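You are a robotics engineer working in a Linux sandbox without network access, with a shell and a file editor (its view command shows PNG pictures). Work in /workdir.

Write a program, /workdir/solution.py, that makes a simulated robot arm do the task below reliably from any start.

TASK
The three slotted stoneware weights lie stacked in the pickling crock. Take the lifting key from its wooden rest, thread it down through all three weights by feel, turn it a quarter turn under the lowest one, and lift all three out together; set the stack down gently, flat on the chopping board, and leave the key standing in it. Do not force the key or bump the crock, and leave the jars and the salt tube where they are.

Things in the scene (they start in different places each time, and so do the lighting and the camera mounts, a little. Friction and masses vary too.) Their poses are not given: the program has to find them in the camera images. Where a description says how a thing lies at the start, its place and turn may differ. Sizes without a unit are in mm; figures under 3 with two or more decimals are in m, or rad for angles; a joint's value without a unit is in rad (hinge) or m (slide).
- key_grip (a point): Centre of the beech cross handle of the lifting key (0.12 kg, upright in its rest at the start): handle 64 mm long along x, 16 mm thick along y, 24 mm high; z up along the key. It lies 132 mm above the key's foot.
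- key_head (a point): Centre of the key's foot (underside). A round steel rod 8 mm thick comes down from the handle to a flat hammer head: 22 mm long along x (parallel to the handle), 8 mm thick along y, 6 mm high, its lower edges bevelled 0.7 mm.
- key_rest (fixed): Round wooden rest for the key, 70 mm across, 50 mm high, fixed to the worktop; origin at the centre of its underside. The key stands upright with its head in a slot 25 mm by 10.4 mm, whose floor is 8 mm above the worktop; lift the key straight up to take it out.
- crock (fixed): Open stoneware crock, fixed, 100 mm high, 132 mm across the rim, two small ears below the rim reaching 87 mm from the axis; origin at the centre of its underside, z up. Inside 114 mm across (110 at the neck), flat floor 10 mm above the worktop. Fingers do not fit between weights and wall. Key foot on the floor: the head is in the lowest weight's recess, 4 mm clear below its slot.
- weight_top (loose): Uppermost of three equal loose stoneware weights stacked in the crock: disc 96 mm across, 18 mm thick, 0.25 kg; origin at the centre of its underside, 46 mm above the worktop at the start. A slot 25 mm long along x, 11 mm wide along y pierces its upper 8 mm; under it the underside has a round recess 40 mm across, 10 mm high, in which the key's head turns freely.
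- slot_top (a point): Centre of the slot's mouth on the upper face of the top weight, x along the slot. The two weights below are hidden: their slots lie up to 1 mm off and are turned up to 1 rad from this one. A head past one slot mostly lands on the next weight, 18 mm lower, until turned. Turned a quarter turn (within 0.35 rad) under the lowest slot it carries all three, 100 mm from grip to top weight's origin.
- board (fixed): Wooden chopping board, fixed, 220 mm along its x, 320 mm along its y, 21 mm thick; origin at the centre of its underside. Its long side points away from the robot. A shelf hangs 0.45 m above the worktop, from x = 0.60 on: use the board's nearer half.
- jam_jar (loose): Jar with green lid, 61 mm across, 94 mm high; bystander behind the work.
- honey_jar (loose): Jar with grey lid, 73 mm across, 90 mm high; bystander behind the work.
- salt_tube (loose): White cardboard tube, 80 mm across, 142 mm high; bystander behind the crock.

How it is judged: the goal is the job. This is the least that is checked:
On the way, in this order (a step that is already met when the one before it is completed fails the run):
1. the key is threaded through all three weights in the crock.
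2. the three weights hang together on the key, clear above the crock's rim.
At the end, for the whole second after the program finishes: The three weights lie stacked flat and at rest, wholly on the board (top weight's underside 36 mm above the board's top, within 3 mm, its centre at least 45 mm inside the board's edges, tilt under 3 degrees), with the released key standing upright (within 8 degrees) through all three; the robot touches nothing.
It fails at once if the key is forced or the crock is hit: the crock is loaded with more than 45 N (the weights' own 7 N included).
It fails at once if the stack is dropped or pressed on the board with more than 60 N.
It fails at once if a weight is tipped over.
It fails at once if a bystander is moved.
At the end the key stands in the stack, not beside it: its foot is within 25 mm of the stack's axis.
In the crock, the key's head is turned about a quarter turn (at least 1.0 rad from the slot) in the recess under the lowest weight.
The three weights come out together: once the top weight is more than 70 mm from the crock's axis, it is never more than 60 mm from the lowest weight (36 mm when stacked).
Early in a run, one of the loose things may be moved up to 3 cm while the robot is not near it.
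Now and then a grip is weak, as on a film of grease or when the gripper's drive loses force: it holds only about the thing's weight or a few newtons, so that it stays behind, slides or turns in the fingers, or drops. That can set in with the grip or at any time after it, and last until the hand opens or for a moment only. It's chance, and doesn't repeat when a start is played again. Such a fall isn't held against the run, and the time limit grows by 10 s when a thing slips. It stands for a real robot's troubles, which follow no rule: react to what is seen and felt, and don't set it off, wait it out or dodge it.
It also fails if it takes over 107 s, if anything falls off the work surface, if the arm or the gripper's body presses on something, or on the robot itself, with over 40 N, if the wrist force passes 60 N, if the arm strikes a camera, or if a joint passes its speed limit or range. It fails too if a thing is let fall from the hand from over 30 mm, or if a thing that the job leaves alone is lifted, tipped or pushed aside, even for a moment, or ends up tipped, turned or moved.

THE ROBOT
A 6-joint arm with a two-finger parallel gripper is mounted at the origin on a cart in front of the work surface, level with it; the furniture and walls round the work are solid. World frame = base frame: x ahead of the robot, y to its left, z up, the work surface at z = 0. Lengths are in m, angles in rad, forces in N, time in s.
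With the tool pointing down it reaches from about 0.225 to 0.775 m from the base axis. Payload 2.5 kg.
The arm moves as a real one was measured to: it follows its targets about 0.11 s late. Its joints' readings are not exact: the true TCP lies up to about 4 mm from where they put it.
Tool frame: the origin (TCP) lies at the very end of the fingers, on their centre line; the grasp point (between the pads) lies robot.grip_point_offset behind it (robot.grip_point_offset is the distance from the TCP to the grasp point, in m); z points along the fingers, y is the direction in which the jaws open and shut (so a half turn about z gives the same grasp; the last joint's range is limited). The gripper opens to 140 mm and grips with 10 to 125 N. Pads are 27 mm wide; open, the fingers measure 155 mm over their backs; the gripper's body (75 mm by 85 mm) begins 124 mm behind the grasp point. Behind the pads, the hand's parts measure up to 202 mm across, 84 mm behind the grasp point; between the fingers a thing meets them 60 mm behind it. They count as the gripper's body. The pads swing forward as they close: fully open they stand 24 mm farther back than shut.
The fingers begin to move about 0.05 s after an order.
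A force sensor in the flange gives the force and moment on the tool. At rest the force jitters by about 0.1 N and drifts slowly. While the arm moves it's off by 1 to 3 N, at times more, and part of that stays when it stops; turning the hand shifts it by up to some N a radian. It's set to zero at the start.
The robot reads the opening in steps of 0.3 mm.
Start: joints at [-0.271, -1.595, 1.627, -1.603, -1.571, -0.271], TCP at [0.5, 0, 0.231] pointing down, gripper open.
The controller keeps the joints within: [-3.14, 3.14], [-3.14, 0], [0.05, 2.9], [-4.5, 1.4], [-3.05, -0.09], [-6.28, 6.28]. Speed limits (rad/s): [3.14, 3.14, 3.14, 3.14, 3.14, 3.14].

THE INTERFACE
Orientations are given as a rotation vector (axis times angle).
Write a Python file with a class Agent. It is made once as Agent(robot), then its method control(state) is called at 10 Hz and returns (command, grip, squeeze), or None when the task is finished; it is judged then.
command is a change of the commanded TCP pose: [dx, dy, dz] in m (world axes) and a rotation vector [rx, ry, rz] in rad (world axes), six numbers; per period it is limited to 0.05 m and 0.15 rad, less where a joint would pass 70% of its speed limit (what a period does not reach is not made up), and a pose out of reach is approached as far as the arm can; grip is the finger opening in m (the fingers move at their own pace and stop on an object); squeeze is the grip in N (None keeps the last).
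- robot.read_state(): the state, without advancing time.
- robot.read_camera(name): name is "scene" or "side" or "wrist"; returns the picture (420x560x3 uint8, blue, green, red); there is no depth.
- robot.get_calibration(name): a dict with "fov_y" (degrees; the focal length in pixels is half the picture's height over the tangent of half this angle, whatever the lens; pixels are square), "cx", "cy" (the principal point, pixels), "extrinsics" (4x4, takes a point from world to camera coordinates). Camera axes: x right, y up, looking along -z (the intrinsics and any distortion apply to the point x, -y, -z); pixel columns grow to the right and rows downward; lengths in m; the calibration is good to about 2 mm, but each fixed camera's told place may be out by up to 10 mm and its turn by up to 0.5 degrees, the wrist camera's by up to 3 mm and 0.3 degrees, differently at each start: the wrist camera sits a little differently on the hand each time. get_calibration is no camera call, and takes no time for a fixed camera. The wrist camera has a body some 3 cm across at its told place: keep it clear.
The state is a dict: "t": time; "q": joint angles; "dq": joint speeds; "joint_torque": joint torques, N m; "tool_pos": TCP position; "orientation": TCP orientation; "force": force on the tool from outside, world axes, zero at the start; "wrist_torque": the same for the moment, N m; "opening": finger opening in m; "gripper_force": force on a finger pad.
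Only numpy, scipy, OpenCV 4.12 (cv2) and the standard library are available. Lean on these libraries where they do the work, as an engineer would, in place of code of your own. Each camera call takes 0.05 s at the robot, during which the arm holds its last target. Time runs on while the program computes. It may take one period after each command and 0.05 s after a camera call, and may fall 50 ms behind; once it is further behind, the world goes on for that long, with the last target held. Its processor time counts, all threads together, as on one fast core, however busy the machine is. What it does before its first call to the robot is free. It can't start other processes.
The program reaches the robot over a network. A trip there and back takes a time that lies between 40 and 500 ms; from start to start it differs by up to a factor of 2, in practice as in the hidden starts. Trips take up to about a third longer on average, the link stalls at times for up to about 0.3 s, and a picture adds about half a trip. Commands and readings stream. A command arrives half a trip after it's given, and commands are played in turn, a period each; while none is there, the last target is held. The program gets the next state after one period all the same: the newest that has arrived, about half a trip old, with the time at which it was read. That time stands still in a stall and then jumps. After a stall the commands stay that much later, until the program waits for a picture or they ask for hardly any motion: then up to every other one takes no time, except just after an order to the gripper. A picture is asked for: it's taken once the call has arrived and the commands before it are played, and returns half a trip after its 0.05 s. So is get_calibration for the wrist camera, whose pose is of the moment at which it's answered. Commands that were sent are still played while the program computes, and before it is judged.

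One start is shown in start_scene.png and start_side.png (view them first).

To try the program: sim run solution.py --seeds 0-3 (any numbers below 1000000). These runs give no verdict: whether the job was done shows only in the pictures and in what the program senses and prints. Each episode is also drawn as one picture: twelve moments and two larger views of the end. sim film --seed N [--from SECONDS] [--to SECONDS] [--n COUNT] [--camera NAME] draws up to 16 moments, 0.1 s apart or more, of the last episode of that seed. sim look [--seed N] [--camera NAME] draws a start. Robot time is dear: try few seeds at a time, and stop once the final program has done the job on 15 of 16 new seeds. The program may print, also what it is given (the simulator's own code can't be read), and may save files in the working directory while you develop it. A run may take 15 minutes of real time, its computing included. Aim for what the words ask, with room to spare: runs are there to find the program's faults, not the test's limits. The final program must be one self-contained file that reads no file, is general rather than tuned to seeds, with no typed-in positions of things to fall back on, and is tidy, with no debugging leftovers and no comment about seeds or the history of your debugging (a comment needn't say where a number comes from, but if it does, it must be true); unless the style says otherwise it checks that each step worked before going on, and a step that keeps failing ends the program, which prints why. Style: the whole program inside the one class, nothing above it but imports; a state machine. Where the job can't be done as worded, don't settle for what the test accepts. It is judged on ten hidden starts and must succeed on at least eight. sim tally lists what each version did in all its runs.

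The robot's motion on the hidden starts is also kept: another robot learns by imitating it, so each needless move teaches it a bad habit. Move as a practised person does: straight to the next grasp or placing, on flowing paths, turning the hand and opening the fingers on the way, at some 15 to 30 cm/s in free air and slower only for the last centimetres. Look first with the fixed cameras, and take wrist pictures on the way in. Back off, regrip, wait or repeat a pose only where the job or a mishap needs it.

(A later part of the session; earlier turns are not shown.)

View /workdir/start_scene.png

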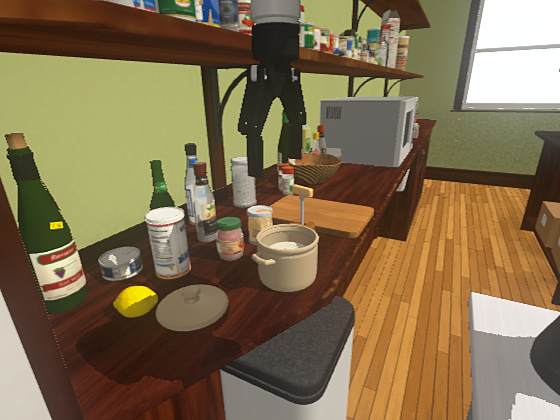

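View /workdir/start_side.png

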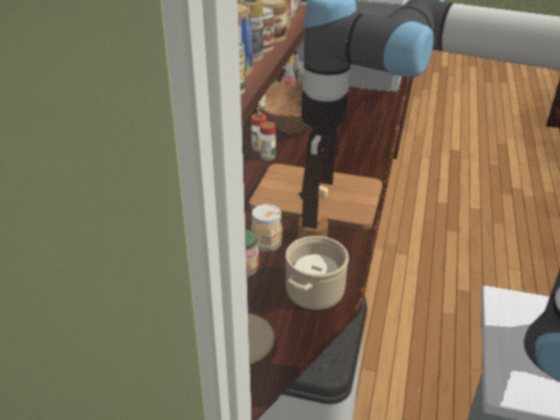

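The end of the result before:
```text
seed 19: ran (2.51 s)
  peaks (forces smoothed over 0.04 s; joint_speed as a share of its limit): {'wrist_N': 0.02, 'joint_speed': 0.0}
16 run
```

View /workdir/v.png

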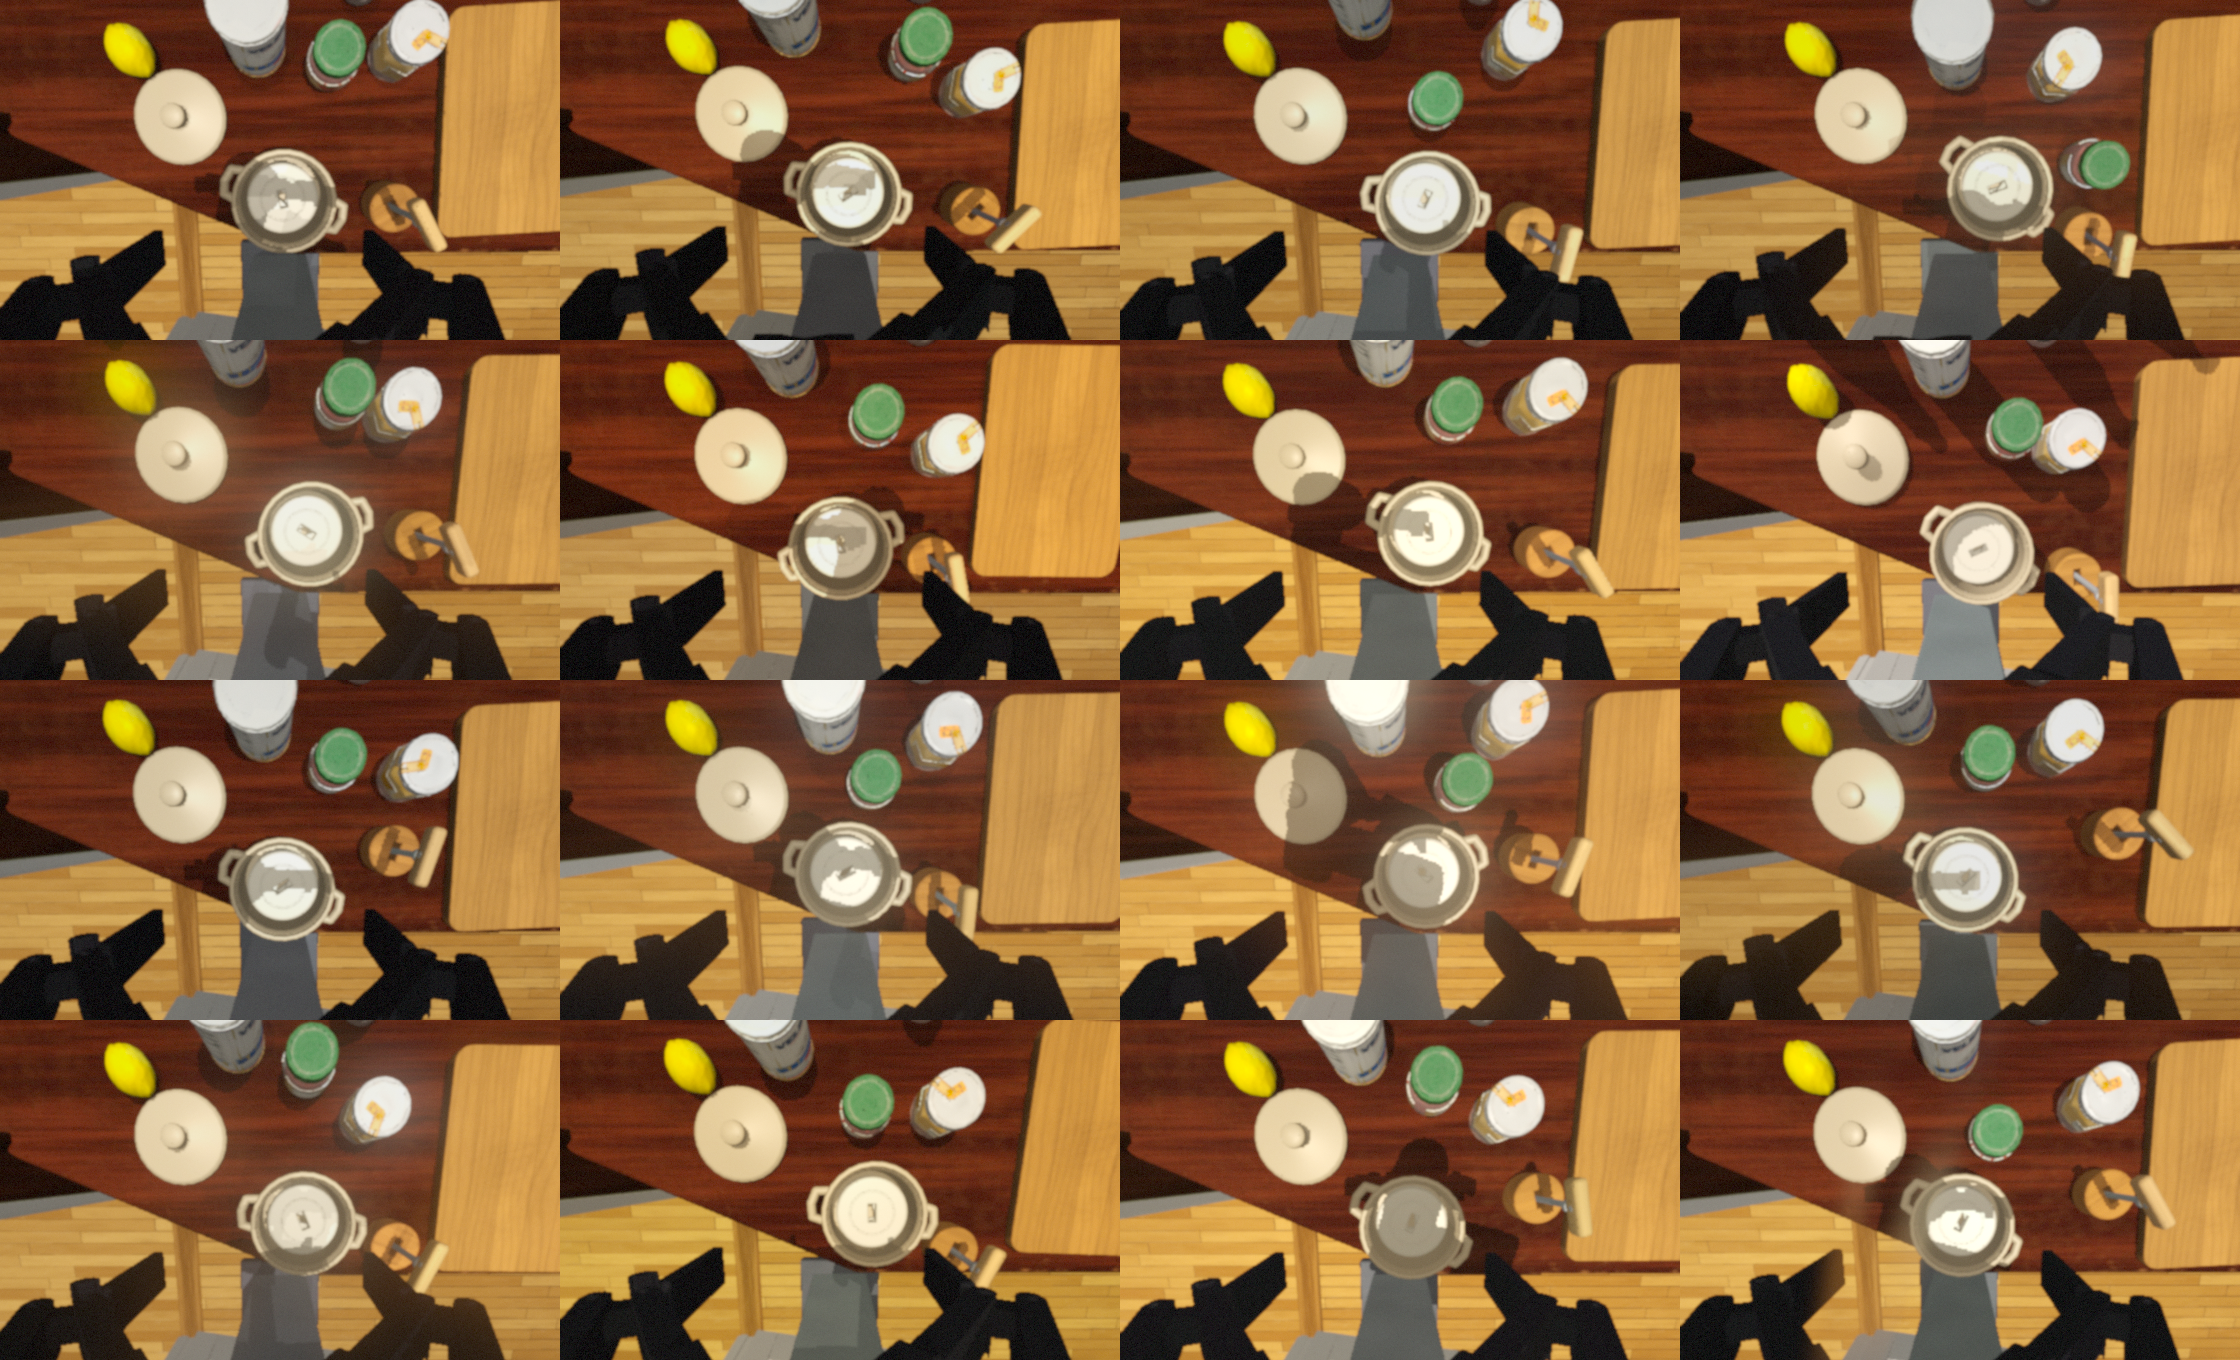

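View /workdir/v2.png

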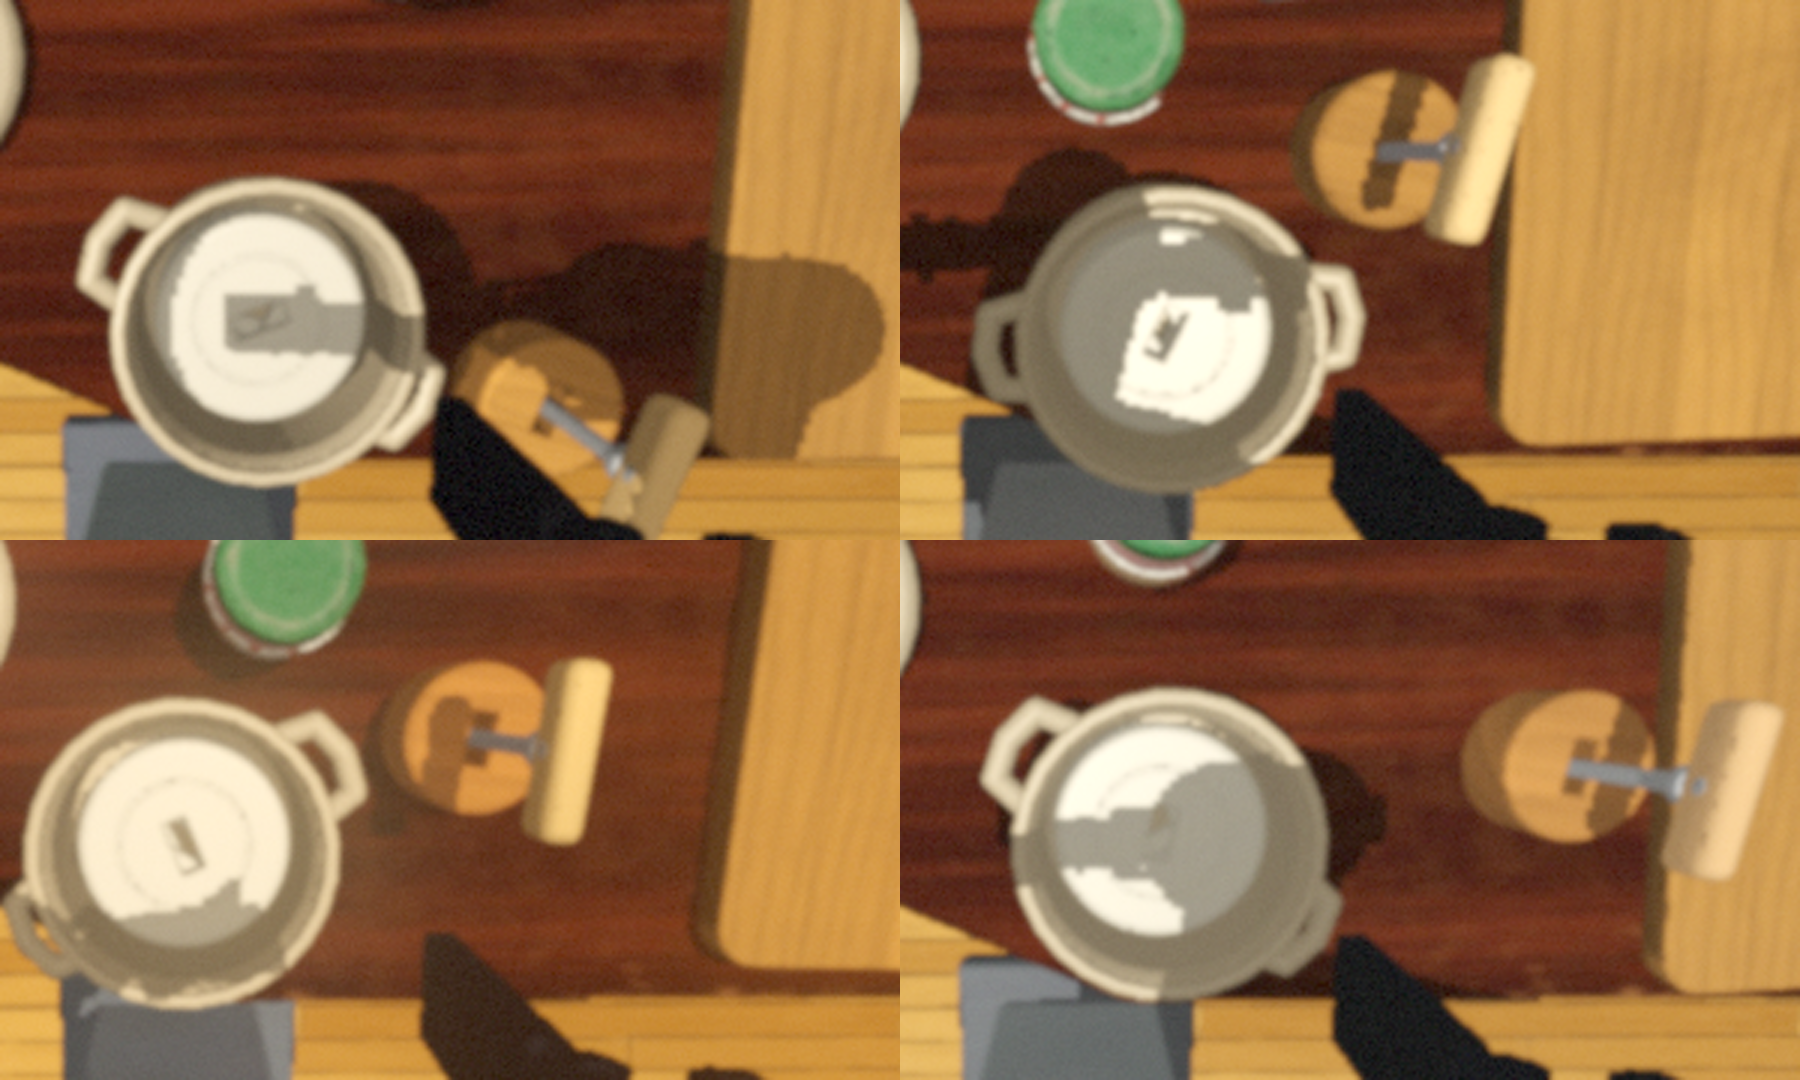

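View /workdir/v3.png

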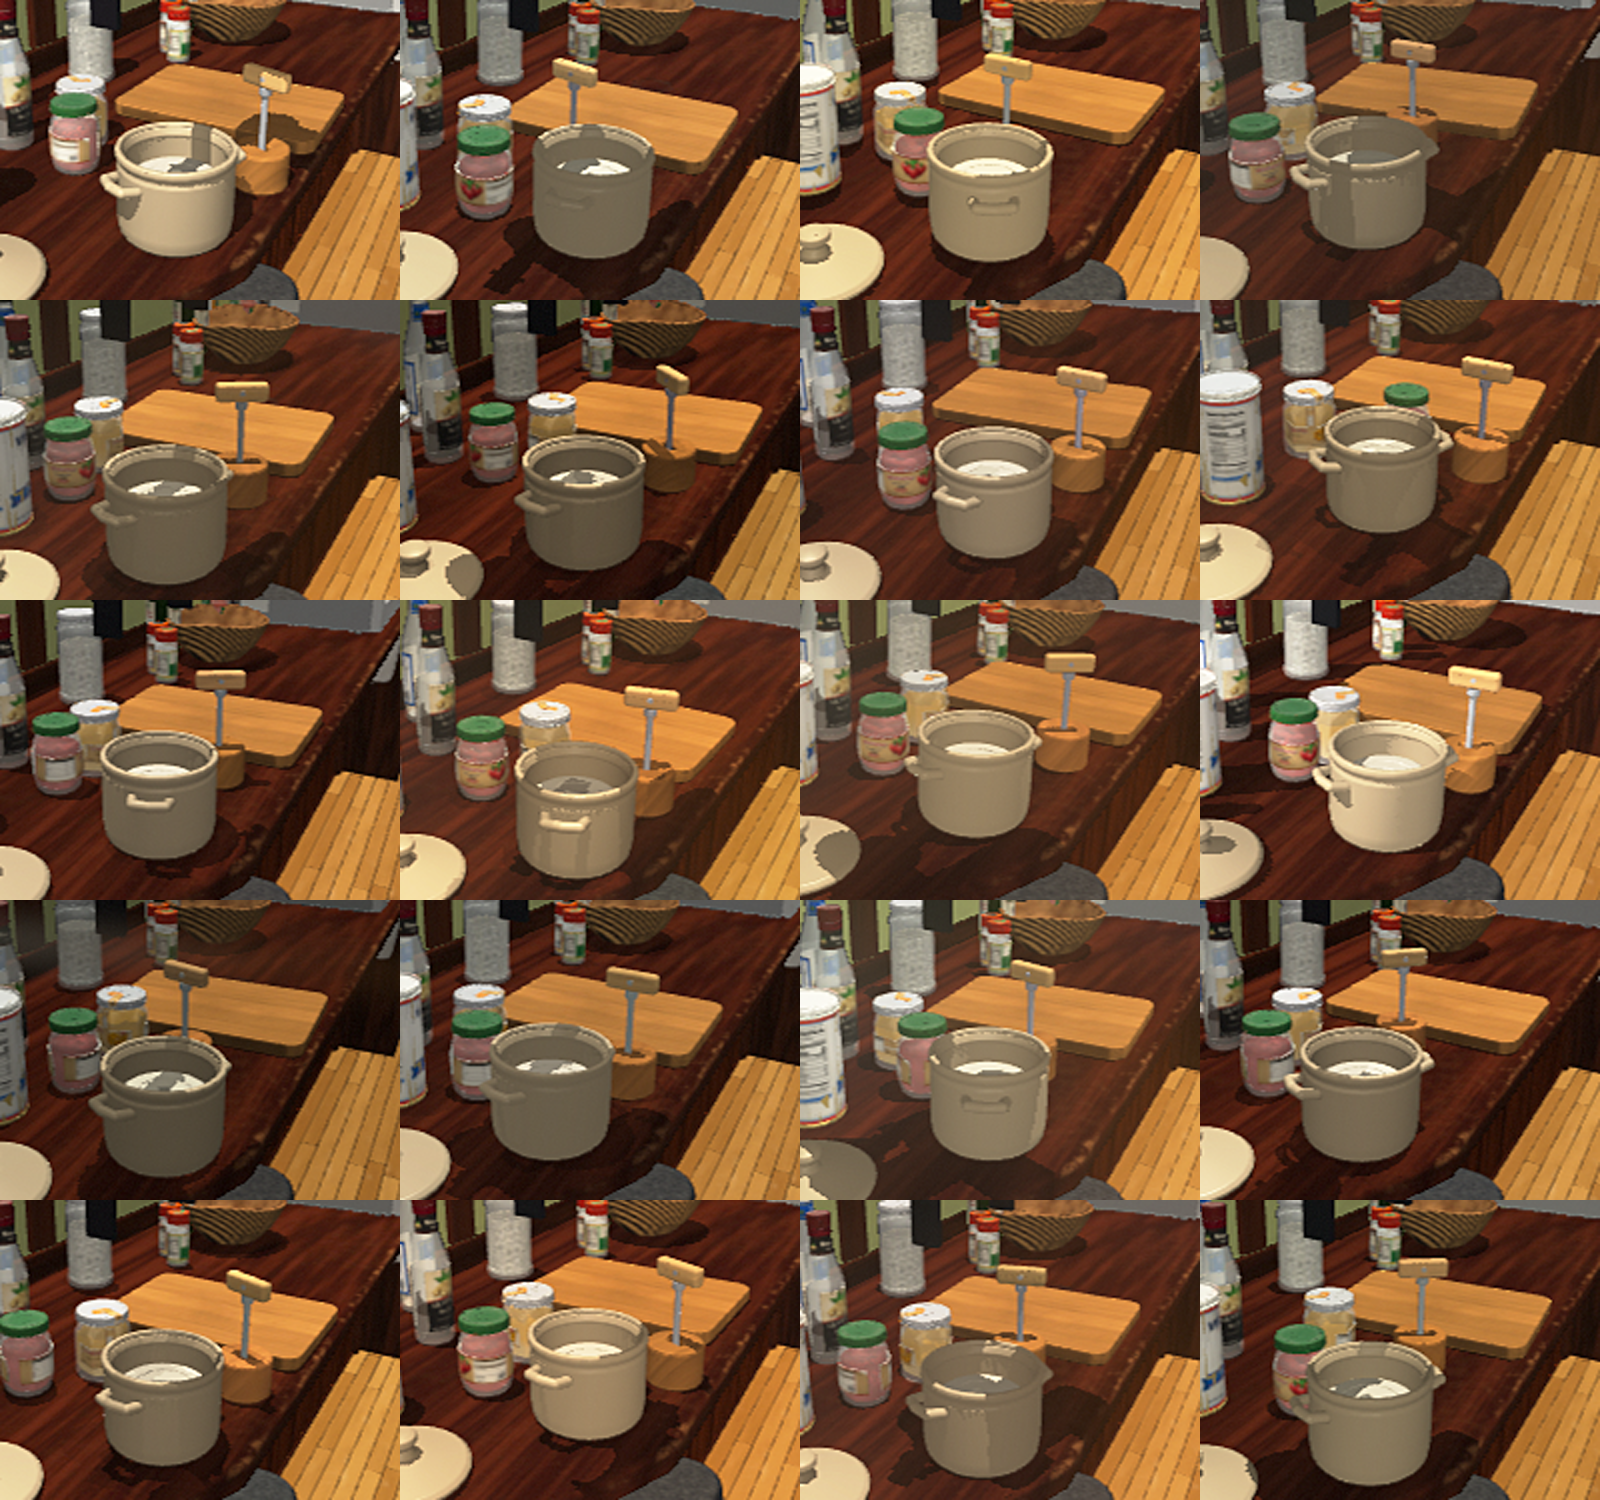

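```bash
cd /workdir; cat > t1.py <<'E'
import pickle,cv2,numpy as np
D=pickle.load(open('starts.pk','rb'))
rows=[]
for d in [D[i] for i in (0,3,11,18)]:
    r=[]
    for c,sl in (('wrist',np.s_[60:300,220:540]),('scene',np.s_[180:300,230:390]),('side',np.s_[160:310,240:440])):
        im=cv2.resize(d[c][sl],(400,300)); f=cv2.GaussianBlur(im.astype(np.float32),(0,0),1)+5
        b,g,rr=cv2.split(f)
        r.append([im,cv2.applyColorMap(np.clip(b/rr*220,0,255).astype(np.uint8),cv2.COLORMAP_TURBO)])
    rows.append(np.hstack([r[0][0],r[0][1],r[1][0],r[1][1],r[2][1]]))
cv2.imwrite('v.png',np.vstack(rows))
for i in (0,1,2,3):
    w=D[i]['wrist']; print([w[y,x].tolist() for x,y in ((180,140),(80,100),(520,100),(60,220),(150,380))])
E
python3 t1.py
```

View /workdir/v.png

```text
[[180, 217, 236], [30, 52, 121], [79, 151, 205], [88, 171, 219], [25, 15, 20]]
[[183, 217, 234], [28, 53, 118], [71, 150, 204], [81, 164, 212], [8, 5, 13]]
[[159, 203, 229], [19, 43, 115], [73, 155, 213], [71, 164, 221], [24, 19, 26]]
[[186, 219, 235], [30, 53, 115], [85, 154, 204], [86, 169, 217], [29, 29, 28]]
```

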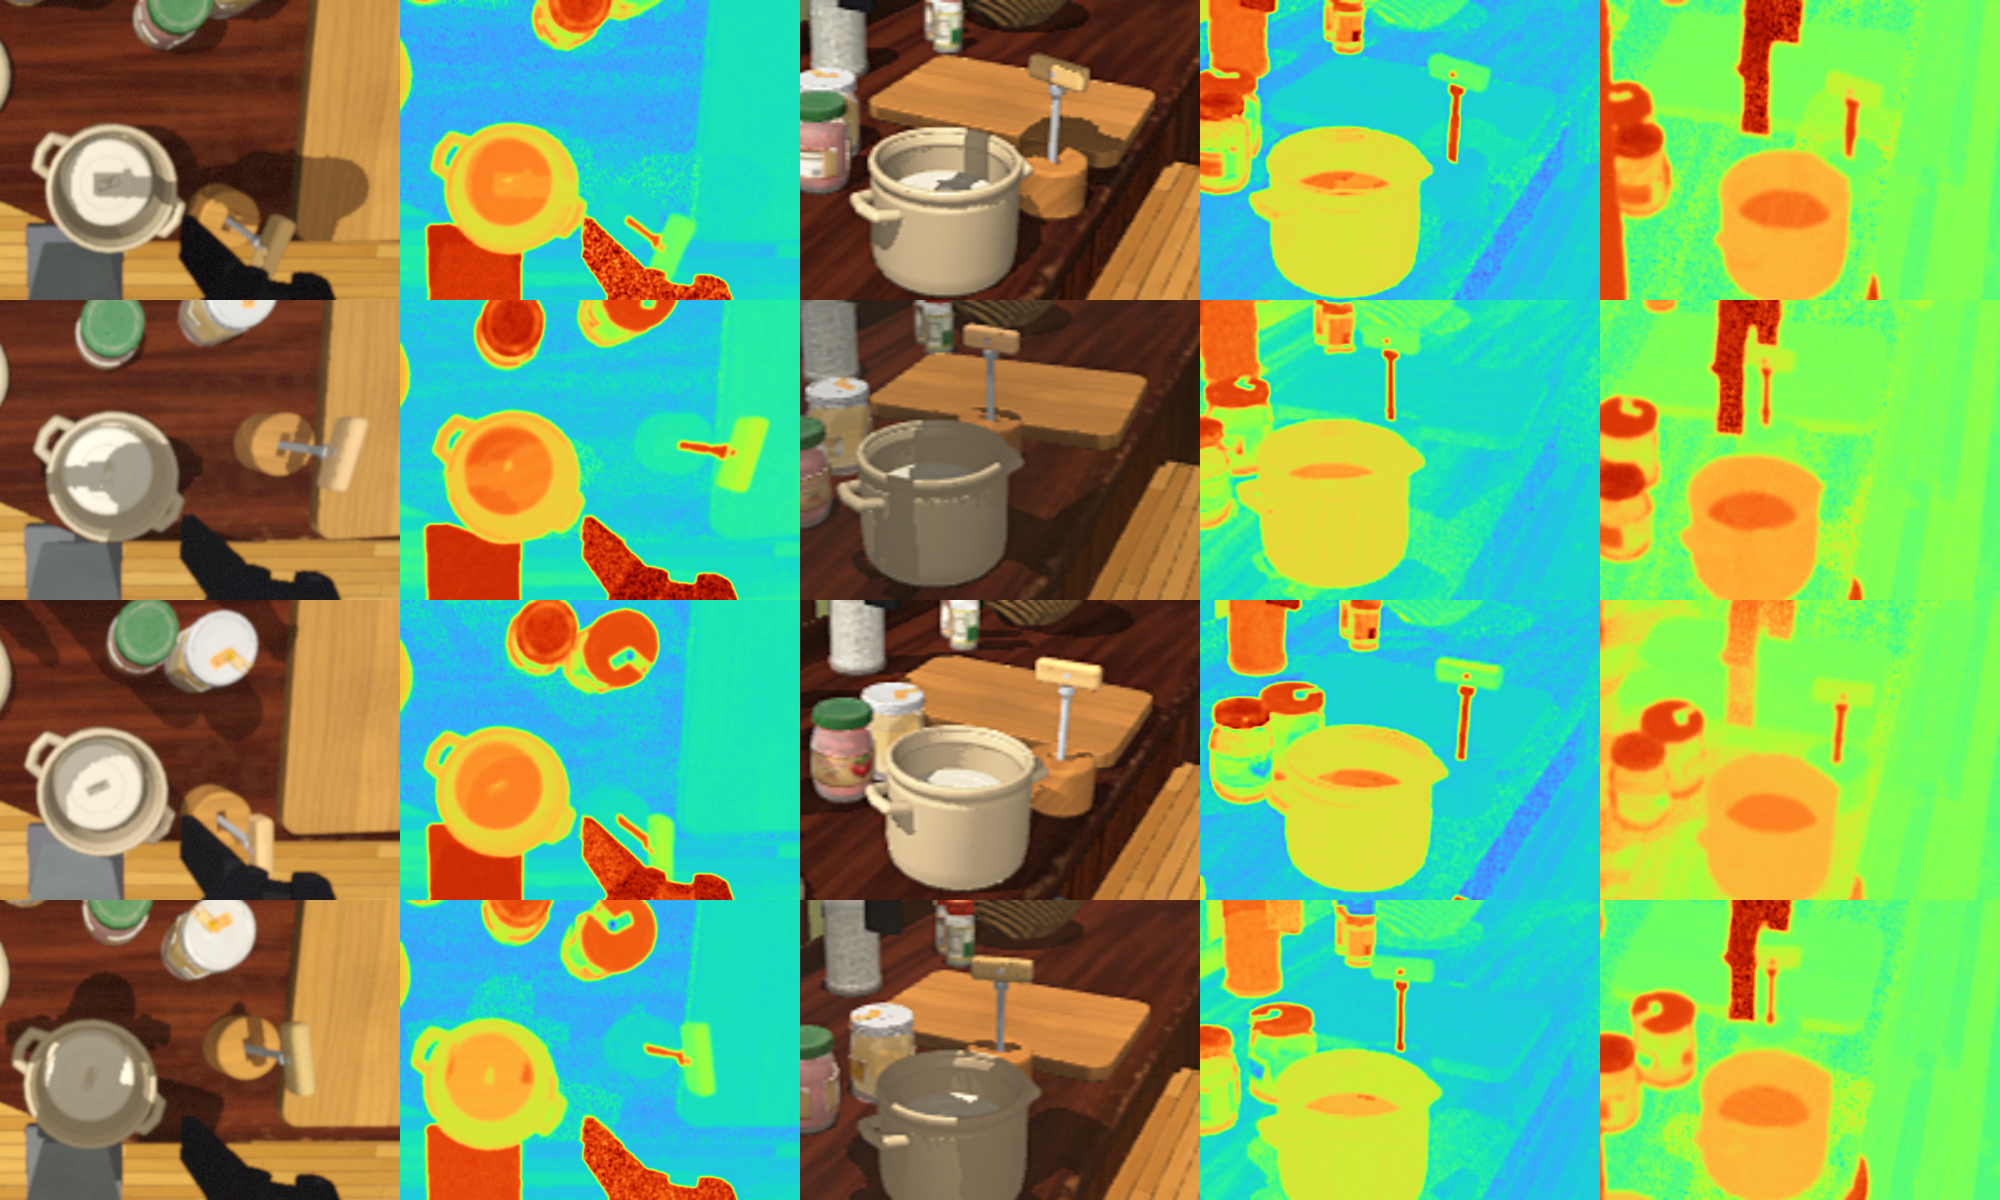

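```bash
cd /workdir; cat > vis.py <<'E'
import cv2
import numpy as np
from scipy.ndimage import map_coordinates
from scipy.optimize import least_squares
from scipy.spatial.transform import Rotation
from types import SimpleNamespace
class Vis:
    @staticmethod
    def make_view(picture, calibration):
        colour = cv2.GaussianBlur(picture.astype(np.float32), (0, 0), 0.7)
        focal = picture.shape[0] / 2 / np.tan(np.radians(calibration["fov_y"]) / 2)
        lens = np.array([[focal, 0, calibration["cx"]], [0, focal, calibration["cy"]], [0, 0, 1]])
        pale = (colour[..., 0] + 5) / (colour[..., 2] + 5)
        return SimpleNamespace(colour=colour, pale=np.minimum(pale, 1.1), lit=colour.max(axis=2) > 45,
            matrix=lens @ np.diag([1, -1, -1]) @ calibration["extrinsics"][:3],
            eye=np.linalg.inv(calibration["extrinsics"])[:3, 3])
    @staticmethod
    def project(view, points):
        uvw = points @ view.matrix[:, :3].T + view.matrix[:, 3]
        return uvw[..., :2] / uvw[..., 2:]
    @staticmethod
    def sample(image, pixels):
        flat = pixels.reshape(-1, pixels.shape[-2], 2).astype(np.float32)
        out = cv2.remap(image.astype(np.float32,copy=False), flat, None, cv2.INTER_LINEAR)
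        return out.reshape(pixels.shape[:-1] + image.shape[2:])
    @staticmethod
    def ring(radius, z, count=48):
        a = np.linspace(0, 2 * np.pi, count, endpoint=False)
        return np.column_stack([radius * np.cos(a), radius * np.sin(a), np.full(count, z)])
    @staticmethod
    def grid(xs, ys, z=0.0):
        return np.stack(np.meshgrid(xs, ys, [z]), -1).reshape(-1, 3)
    @staticmethod
    def place(shape, position, yaw=0.0):
        return Rotation.from_euler("z", yaw).apply(shape) + position
    def mean_over(self, view, image, spots, shape):
        return self.sample(image, self.project(view, spots[:, None] + shape)).mean(axis=1)

    def rough_crock(self, views):
        spots = self.grid(np.arange(.3, .7, .005), np.arange(-.35, .35, .005))
        body = np.vstack([self.ring(.055, z, 10) for z in (.02, .095)])
        score = 0
        for v in views:
            score = score + self.mean_over(v, (v.pale > .62) & (v.pale<1.0) & v.lit, spots, body)
        v=views[-1]
        score = score + self.mean_over(v, v.pale < .6, spots, self.ring(.08, .095, 16))
        return spots[score.argmax()], score.max()

    def rough_key(self, views, grip_z):
        spots = self.grid(np.arange(.3, .7, .003), np.arange(-.35, .35, .003), grip_z)
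        rod = np.outer(np.linspace(-.07, -.025, 7), [0, 0, 1])
        score = 0
        for v,slack in zip(views,(11,17,5)):
            thin = cv2.morphologyEx(v.pale, cv2.MORPH_TOPHAT, np.ones((13, 13)))
            steel = np.clip(thin / .25, 0, 1) * (v.pale > .7) * v.lit
            beech = ((v.pale > .45) & (v.pale < .72) & v.lit).astype(np.float32)
            near = np.ones((slack, slack))
            score = score + self.mean_over(v, cv2.dilate(steel, near), spots, rod)+ .3*self.mean_over(v, steel, spots, rod)
        score=score+self.mean_over(v,beech,spots,self.ring(.005,0,4))
        return spots[score.argmax()], score.max(), np.max(score[np.linalg.norm(spots-spots[score.argmax()],axis=1)>.03])

    @staticmethod
    def rounded_box(size, radius):
        balls = Rotation.random(150, random_state=0).apply([0, 0, radius])
        a,e=np.meshgrid(np.linspace(0,np.pi/2,5),np.linspace(0,np.pi/2,5))
        octant=radius*np.stack([np.cos(a)*np.cos(e),np.sin(a)*np.cos(e),np.sin(e)],-1).reshape(-1,3)+np.array(size)/2-radius
        signs=np.stack(np.meshgrid(*[[-1,1]]*3),-1).reshape(-1,1,3)
        return (signs*octant).reshape(-1,3)

    def outline(self, view, points, count=80):
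        hull = cv2.convexHull(self.project(view, points).astype(np.float32))[:, 0].astype(float)
        sides = np.roll(hull, -1, axis=0) - hull
        lengths = np.linalg.norm(sides, axis=1)
        ends = np.cumsum(lengths)
        along = (np.arange(count) + .5) / count * ends[-1]
        i = np.searchsorted(ends, along)
        tangents = sides[i] / lengths[i, None]
        return hull[i] + tangents * (along - ends[i] + lengths[i])[:, None], tangents[:, ::-1] * [1, -1]

    def edges(self, view, points, reach, step_min):
        pixels, normals = self.outline(view, points)
        offsets = np.arange(-reach - 3, reach + 3.01, .5)
        rays = pixels[:, None] + normals[:, None] * offsets[:, None]
        pale = self.sample(view.pale, rays)
        lit = self.sample(view.lit, rays)>.5
        step = (pale[:, :-12] - pale[:, 12:] + pale[:,3:-9]-pale[:,9:-3])/2 * lit[:,:-12]
        best = step.argmax(axis=1)
        slope = np.linalg.norm(np.gradient(self.sample(view.colour, rays), axis=1), axis=2)
        weight = slope**2 * (np.abs(offsets - offsets[best + 6, None]) <= 2)
        found = (weight * offsets).sum(axis=1) / (weight.sum(axis=1) + 1e-9)
        good = step.max(axis=1) > step_min
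        return (pixels + normals * found[:, None])[good], normals[good]

    def fit(self, view, model, guess, reaches, step_min):
        for reach in reaches:
            pixels, normals = self.edges(view, model(guess), reach, step_min)
            if len(pixels)<10: return guess,0
            def gaps(pose):
                return (normals @ self.project(view, model(pose)).T).max(axis=1) - (normals * pixels).sum(axis=1)
            result = least_squares(gaps, guess, loss="cauchy", f_scale=max(.4,reach/6), x_scale='jac', max_nfev=12)
            guess = result.x
        self.last=(pixels,normals,result.fun)
        return guess, np.sum(np.abs(result.fun) < 1) / 80

    def rough_handle(self, view, spot):
        spots = spot + self.grid(*[np.arange(-.012, .0121, .002)] * 2)
        inside = self.grid(np.linspace(-.027,.027,7), [-.004,0,.004])
        around = np.vstack([self.grid(np.linspace(-.027,.027,7), [-.017,.017]), self.grid([-.04,.04],[-.004,.004])])
        beech = ((view.pale > .45) & (view.pale < .75) & view.lit).astype(np.float32)
        yaws = np.arange(-np.pi/2, np.pi/2, .08)
        score = np.array([self.mean_over(view, beech, spots, self.place(inside,0,y)) - .7*self.mean_over(view, beech, spots, self.place(around,0,y)) for y in yaws])
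        i, j = np.unravel_index(score.argmax(), score.shape)
        return spots[j], yaws[i], score.max()
E
cat > t2.py <<'E'
import pickle,time
from vis import *
D=pickle.load(open('starts.pk','rb')); V=Vis(); T=[]
def draw(im,v,P,s,o,c=(0,255,0)):
    h=cv2.convexHull(V.project(v,P).astype(np.float32))[:,0]
    cv2.polylines(im,[np.int32(((h-o+.5)*s-.5)*16)],True,c,1,cv2.LINE_AA,4)
H=V.rounded_box([.064,.016,.024],.004)
for d in D:
    t=time.time()
    vs=[V.make_view(d[c],d[c+'_cal']) for c in ('scene','side','wrist')]; w=vs[-1]
    c,cs=V.rough_crock(vs); k,ks,k2=V.rough_key(vs,.14)
    h,y,hs=V.rough_handle(w,k)
    hm=lambda p:V.place(H,[p[0],p[1],.14],p[2])
    hp,hq=V.fit(w,hm,[*h[:2],y],(4,2),.06)
    cm=lambda p:V.ring(p[2],.096)+[p[0],p[1],0]
    cp,cq=V.fit(w,cm,[*c[:2],.066],(8,3),.1)
    wm=lambda p:V.ring(p[2],.063)+[p[0],p[1],0]
    wp,wq=V.fit(w,wm,[*cp[:2],.048],(6,3,2),.03)
    print(np.round([cs,ks,k2,hs],2),np.round(hp,3),hq,np.round(cp,4),cq,np.round((wp-[*cp[:2],0])*1e3,1),wq,round(time.time()-t,2))
    im=cv2.resize(d['wrist'][110:290,215:535],None,fx=1.5,fy=1.5)
    for P in (hm(hp),cm(cp),wm(wp)): draw(im,w,P,1.5,np.array([215,110]))
    T.append(im)
cv2.imwrite('v.png',np.vstack([np.hstack(T[i*4:i*4+4]) for i in range(5)]))
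E
python3 t2.py
```

View /workdir/v.png

```text
[3.55 4.57 3.45 0.89] [ 0.445 -0.189 -0.13 ] 0.3 [ 0.4914 -0.0455  0.0658] 0.6375 [ 1.1  0.9 47.8] 0.9125 0.38
[3.72 4.7  3.89 1.  ] [ 0.568 -0.148 -0.299] 0.45 [ 0.488  -0.0474  0.0659] 0.5625 [-1.5 -0.4 47.9] 0.8 0.29
[3.78 4.68 4.09 1.  ] [ 0.546 -0.146 -0.063] 0.7375 [ 0.4989 -0.0101  0.0658] 0.625 [ 0.1 -0.9 47.6] 0.9625 0.26
[3.74 4.69 3.99 0.98] [ 0.532 -0.238 -0.211] 0.5875 [ 0.5025 -0.0463  0.066 ] 0.7 [ 2.4  1.5 47.8] 1.0 0.29
[3.74 4.55 4.16 1.  ] [ 0.489 -0.172  0.429] 0.25 [ 0.5031 -0.0144  0.0659] 0.6625 [-0.3  1.6 47.8] 0.8375 0.27
[3.84 4.58 3.79 1.  ] [ 0.483 -0.198 -0.872] 0.3875 [ 0.5118 -0.0202  0.0654] 0.775 [-2.   0.  47.5] 0.875 0.28
[3.75 4.65 3.85 1.  ] [ 0.454 -0.195 -0.211] 0.5 [ 0.5006 -0.0434  0.0661] 0.6875 [ 2.   0.5 48. ] 0.975 0.25
[3.89 4.85 4.21 0.98] [ 0.446 -0.193  0.085] 0.3 [ 0.5187 -0.0587  0.0651] 0.8375 [-0.1 -0.7 46.9] 0.8625 0.26
[3.68 4.57 3.86 1.  ] [ 0.505 -0.203  0.592] 0.475 [ 0.5121 -0.047   0.0656] 0.825 [ 0.5  2.  47.5] 1.0 0.25
[3.58 4.54 3.61 0.92] [ 0.469 -0.143  0.349] 0.2125 [ 0.4941 -0.0101  0.0658] 0.625 [ 1.5  0.2 47.7] 0.9375 0.27
[3.94 4.68 3.88 1.  ] [ 0.48  -0.22   0.672] 0.575 [ 0.5127 -0.0468  0.0655] 0.8375 [-0.5 -1.2 47.1] 0.9125 0.26
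[3.74 4.57 4.18 0.95] [ 0.445 -0.178  0.175] 0.325 [ 0.4876 -0.0364  0.0657] 0.6125 [ 0.2  2.2 47.9] 0.825 0.26
[3.75 4.33 4.02 1.  ] [ 0.54  -0.166 -0.35 ] 0.5375 [ 0.4931 -0.0118  0.066 ] 0.625 [-1.4 -0.7 47.7] 0.9125 0.27
[3.81 4.86 4.4  0.88] [ 0.476 -0.149  0.028] 0.45 [ 0.5116 -0.0191  0.0658] 0.7375 [-0.7  2.1 47.6] 0.8375 0.27
[3.81 4.53 3.85 1.  ] [ 0.529 -0.193 -0.367] 0.4875 [ 0.5092 -0.042   0.0655] 0.8625 [ 0.4  0.8 47.3] 0.9375 0.27
[3.69 3.93 3.91 0.84] [ 0.642 -0.083  0.909] 0.15 [ 0.505  -0.0159  0.0658] 0.7375 [-0.8 -1.3 47.6] 0.9875 0.28
[3.66 4.58 3.95 1.  ] [ 0.464 -0.175 -0.372] 0.525 [ 0.5    -0.0384  0.0659] 0.6375 [ 0.6 -2.1 47.6] 1.0 0.27
[3.84 4.55 4.07 0.86] [ 0.454 -0.171 -0.456] 0.5375 [ 0.5121 -0.0519  0.0661] 0.825 [-1.1 -0.1 48. ] 0.9 0.29
[3.74 4.66 3.98 1.  ] [ 0.529 -0.2    0.188] 0.55 [ 0.4953 -0.0244  0.0661] 0.5875 [ 3.2  0.  48.7] 0.8875 0.26
[3.75 4.56 3.95 1.  ] [ 0.535 -0.214  0.649] 0.5625 [ 0.4981 -0.012   0.0655] 0.6 [ 0.2  1.1 47.5] 0.9125 0.26
```

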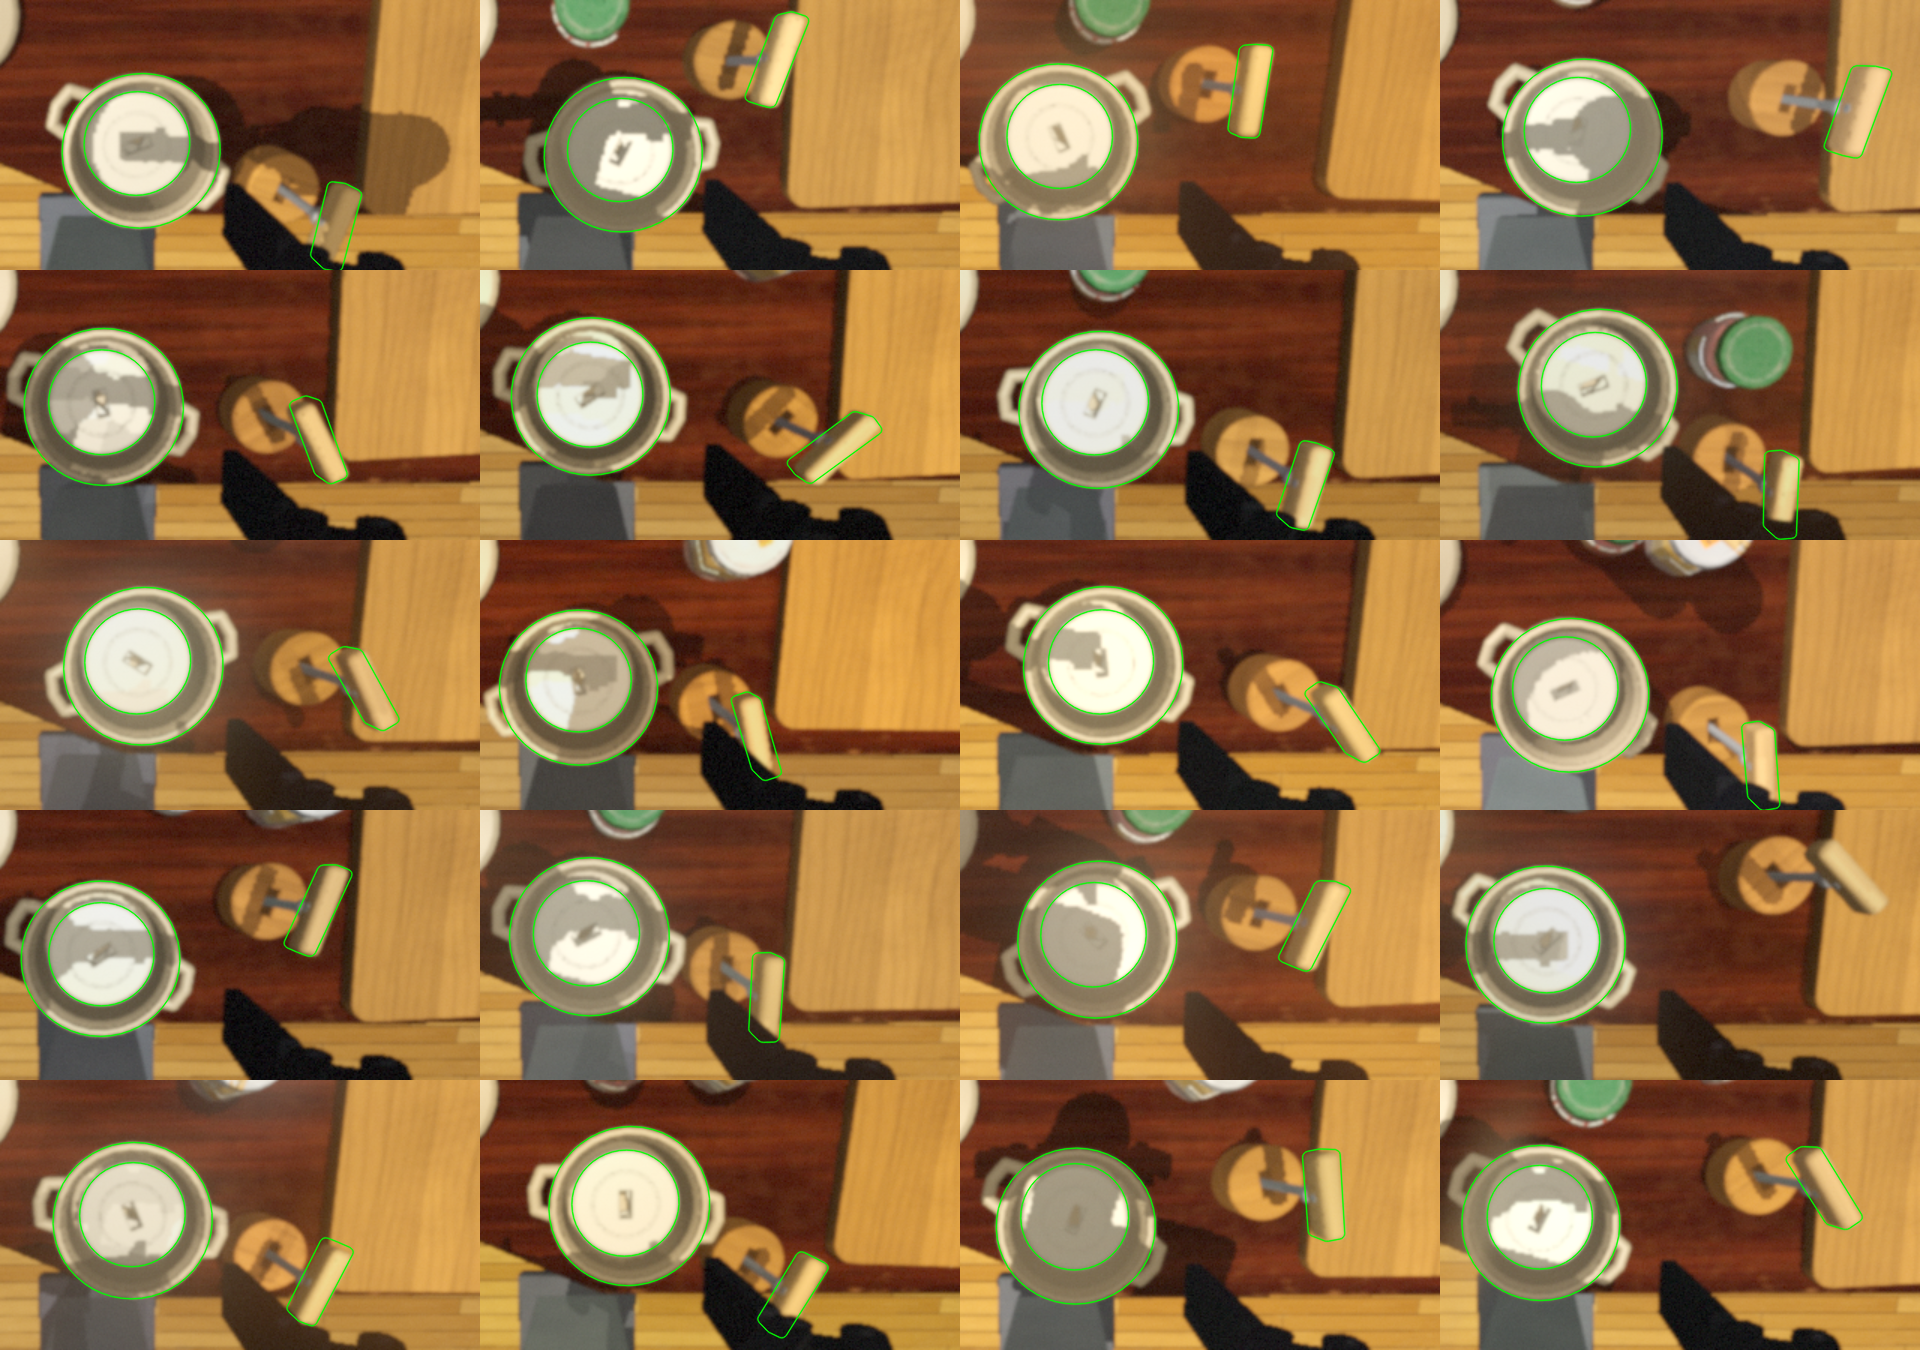

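```bash
cd /workdir; python3 - <<'E'
s=open('vis.py').read()
s=s.replace("steel = np.clip(thin / .25, 0, 1) * (v.pale > .7) * v.lit","steel = np.clip((thin-.1) / .25, 0, 1) * (v.pale > .7) * v.lit")
s=s.replace("score=score+self.mean_over(v,beech,spots,self.ring(.005,0,4))","score=score+self.mean_over(v,beech,spots,self.ring(.005,0,4))+self.mean_over(v,(v.pale<.5)&(v.colour[...,1]>.5*v.colour[...,2])|~v.lit,spots,self.ring(.025,-.09,8))")
open('vis.py','w').write(s)
E
python3 t2.py | cut -c1-60
cat vis.py > exp1.py; cat >> exp1.py <<'E'
import pickle,time
class Agent(Vis):
    def __init__(s,robot):
        s.r=robot; s.g=s.run(); s.pos=None; s.grip=.14; s.sq=40; s.log=[]; s.pics=[]; s.tag=''
    def control(s,st):
        s.st=st
        if s.pos is None: s.pos=np.array([*st['tool_pos'],0.])
        old=s.pos.copy()
        try: next(s.g)
        except StopIteration:
            pickle.dump((s.log,s.pics),open(f'data/e_{int(s.c[0]*1e4)}_{int(-s.c[1]*1e4)}.pk','wb')); print(s.c); return None
        d=s.pos-old
        s.log.append((s.tag,s.pos.copy(),st))
        return [*d[:3],0,0,d[3]],s.grip,s.sq
    def go(s,tgt,T):
        a=s.pos.copy(); n=int(T*10)
        for i in range(1,n+1):
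            u=i/n; s.pos=a+(np.array(tgt)-a)*(u*u*(3-2*u)); yield
    def wait(s,n):
        for i in range(n): yield
    def look(s,c='wrist'):
        im=s.r.read_camera(c); cal=s.r.get_calibration(c); s.pics.append((s.tag,c,im,cal,s.r.read_state(),s.pos.copy())); return s.make_view(im,cal)
    def run(s):
        vs=[s.look(c) for c in ('scene','side','wrist')]; w=vs[-1]
        c,_=s.rough_crock(vs); k,_,_=s.rough_key(vs,.14); h,y,_=s.rough_handle(w,k)
        H=s.rounded_box([.064,.016,.024],.006)
        hm=lambda p:s.place(H,[p[0],p[1],.14],p[2])
        hp,_=s.fit(w,hm,[*h[:2],y],(4,2),.06)
        cm=lambda p:s.ring(.066,.096)+[p[0],p[1],0]
        wm=lambda p:s.ring(.048,.063)+[p[0],p[1],0]
        cp,_=s.fit(w,cm,c[:2],(8,3),.1); wp,_=s.fit(w,wm,cp,(6,3,2),.03); s.c=cp
        print('start',hp,wp)
        s.grip=.05; s.tag='pre'
        yield from s.go([*hp[:2],.17,hp[2]],1.2); yield from s.wait(4)
        w=s.look(); hp,q=s.fit(w,hm,hp,(6,3,2),.06); wp,q2=s.fit(w,wm,wp,(6,3,2),.03); print('pre',hp,q,wp,q2)
        yield from s.go([*hp[:2],.118,hp[2]],.8); yield from s.wait(4); s.tag='at'; s.look()
        s.grip=0; s.tag='close'; yield from s.wait(12); s.look()
        s.tag='lift'; yield from s.go([*hp[:2],.225,hp[2]],1.0); yield from s.wait(4); w=s.look()
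        wp,q2=s.fit(w,wm,wp,(6,3,2),.03); print('lift',wp,q2)
        s.tag='near'; yield from s.go([wp[0],wp[1]-.045,.225,0],1.0); yield from s.wait(4); w=s.look()
        wp,q2=s.fit(w,wm,wp,(6,3,2),.03); print('near',wp,q2)
        s.tag='over'; yield from s.go([*wp,.225,0],.7); yield from s.go([*wp,.181,0],.7); yield from s.wait(4); w=s.look(); s.look('scene'); s.look('side')
        print('over',s.fit(w,wm,wp,(6,3,2),.03))
        s.tag='down'; f0=s.st['force'].copy()
        while s.st['force'][2]-f0[2]<3 and s.pos[2]>.125:
            s.pos=s.pos-[0,0,.0003,0]; yield
        s.tag='hold'; yield from s.wait(8)
        s.tag='turn'
        for i in range(30):
            s.pos=s.pos+[0,0,0,.04]; yield
        for i in range(60):
            s.pos=s.pos-[0,0,0,.04]; yield
        s.look()
E
sim run exp1.py --seeds 0-2
```

```text
[3.55 5.56 3.46 0.89] [ 0.445 -0.189 -0.13 ] 0.3 [ 0.4914 -0
[3.72 5.48 3.37 1.  ] [ 0.568 -0.148 -0.299] 0.45 [ 0.488  -
[3.78 5.52 3.69 1.  ] [ 0.546 -0.146 -0.063] 0.7375 [ 0.4989
[3.74 5.48 3.8  0.98] [ 0.532 -0.238 -0.211] 0.5625 [ 0.5025
[3.74 5.32 3.69 1.  ] [ 0.489 -0.172  0.429] 0.25 [ 0.5031 -
[3.84 5.49 3.54 1.  ] [ 0.483 -0.198 -0.872] 0.3875 [ 0.5118
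[3.75 5.6  4.   1.  ] [ 0.454 -0.195 -0.211] 0.5 [ 0.5006 -0
[3.89 5.77 4.01 0.97] [ 0.446 -0.193  0.072] 0.35 [ 0.5187 -
[3.68 5.48 4.05 1.  ] [ 0.505 -0.203  0.592] 0.475 [ 0.5121 
[3.58 5.41 3.52 0.92] [ 0.469 -0.143  0.349] 0.2125 [ 0.4941
[3.94 5.59 3.38 1.  ] [ 0.48 -0.22  0.67] 0.5875 [ 0.5127 -0
[3.74 5.46 3.98 0.95] [ 0.445 -0.178  0.175] 0.325 [ 0.4876 
[3.75 4.98 3.82 1.  ] [ 0.54  -0.166 -0.35 ] 0.5375 [ 0.4931
[3.81 5.54 4.43 0.88] [ 0.476 -0.149  0.028] 0.45 [ 0.5116 -
[3.81 5.28 3.44 1.  ] [ 0.529 -0.193 -0.371] 0.475 [ 0.5092 
[3.69 4.31 3.81 1.  ] [ 0.562 -0.226  0.752] 0.4125 [ 0.505 
[3.66 5.52 3.72 0.98] [ 0.464 -0.175 -0.373] 0.5125 [ 0.5   
[3.84 5.43 3.63 0.86] [ 0.454 -0.171 -0.456] 0.5375 [ 0.5121
[3.74 5.63 3.52 1.  ] [ 0.529 -0.2    0.188] 0.55 [ 0.4953 -
[3.75 5.48 3.69 1.  ] [ 0.535 -0.214  0.649] 0.5625 [ 0.4981
seed 0: ran (33.97 s, 0.2 s of it while the program computed)
  peaks (forces smoothed over 0.04 s; joint_speed as a share of its limit): {'wrist_N': 11.38, 'joint_speed': 0.15}
  printed:
    start [ 0.53272068 -0.23841036 -0.17679237] [ 0.50489998 -0.04477767]
    pre [ 0.53092823 -0.24119671 -0.17181462] 0.975 [ 0.50275631 -0.04500384] 0.475
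    lift [ 0.50293952 -0.04468178] 0.95
    near [ 0.50420274 -0.0456171 ] 0.8
    over (array([ 0.5048205 , -0.04577127]), np.float64(0.8125))
    [ 0.50250599 -0.04636336]
seed 1: ran (25.96 s, 0.33 s of it while the program computed)
  peaks (forces smoothed over 0.04 s; joint_speed as a share of its limit): {'wrist_N': 6.41, 'joint_speed': 0.13}
  printed:
    start [ 0.54640771 -0.14623117 -0.07024688] [ 0.49908816 -0.01076437]
    pre [ 0.54556397 -0.14701843 -0.06961509] 0.725 [ 0.49810003 -0.01149312] 0.3625
    lift [ 0.49818713 -0.01124185] 0.7125
    near [ 0.49894827 -0.01099995] 0.7375
    over (array([ 0.49890295, -0.01076999]), np.float64(0.7625))
    [ 0.49870653 -0.01000026]
seed 2: ran (42.2 s, 0.17 s of it while the program computed)
  peaks (forces smoothed over 0.04 s; joint_speed as a share of its limit): {'wrist_N': 4.28, 'joint_speed': 0.16}
  printed:
    start [ 0.44537999 -0.18920967 -0.1660859 ] [ 0.49241838 -0.04451053]
    pre [ 0.4426019  -0.18820138 -0.19444774] 0.325 [ 0.49125575 -0.04267097] 0.55
    lift [ 0.49128797 -0.04298692] 0.5875
    near [ 0.49200229 -0.0458495 ] 0.825
    over (array([ 0.49200769, -0.04485229]), np.float64(0.725))
    [ 0.49123202 -0.04556587]
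seed 0 drawn, picture: /workdir/pics/film_23_0.png
seed 1 drawn, picture: /workdir/pics/film_23_1.png
seed 2 drawn, picture: /workdir/pics/film_23_2.png
3 run
```

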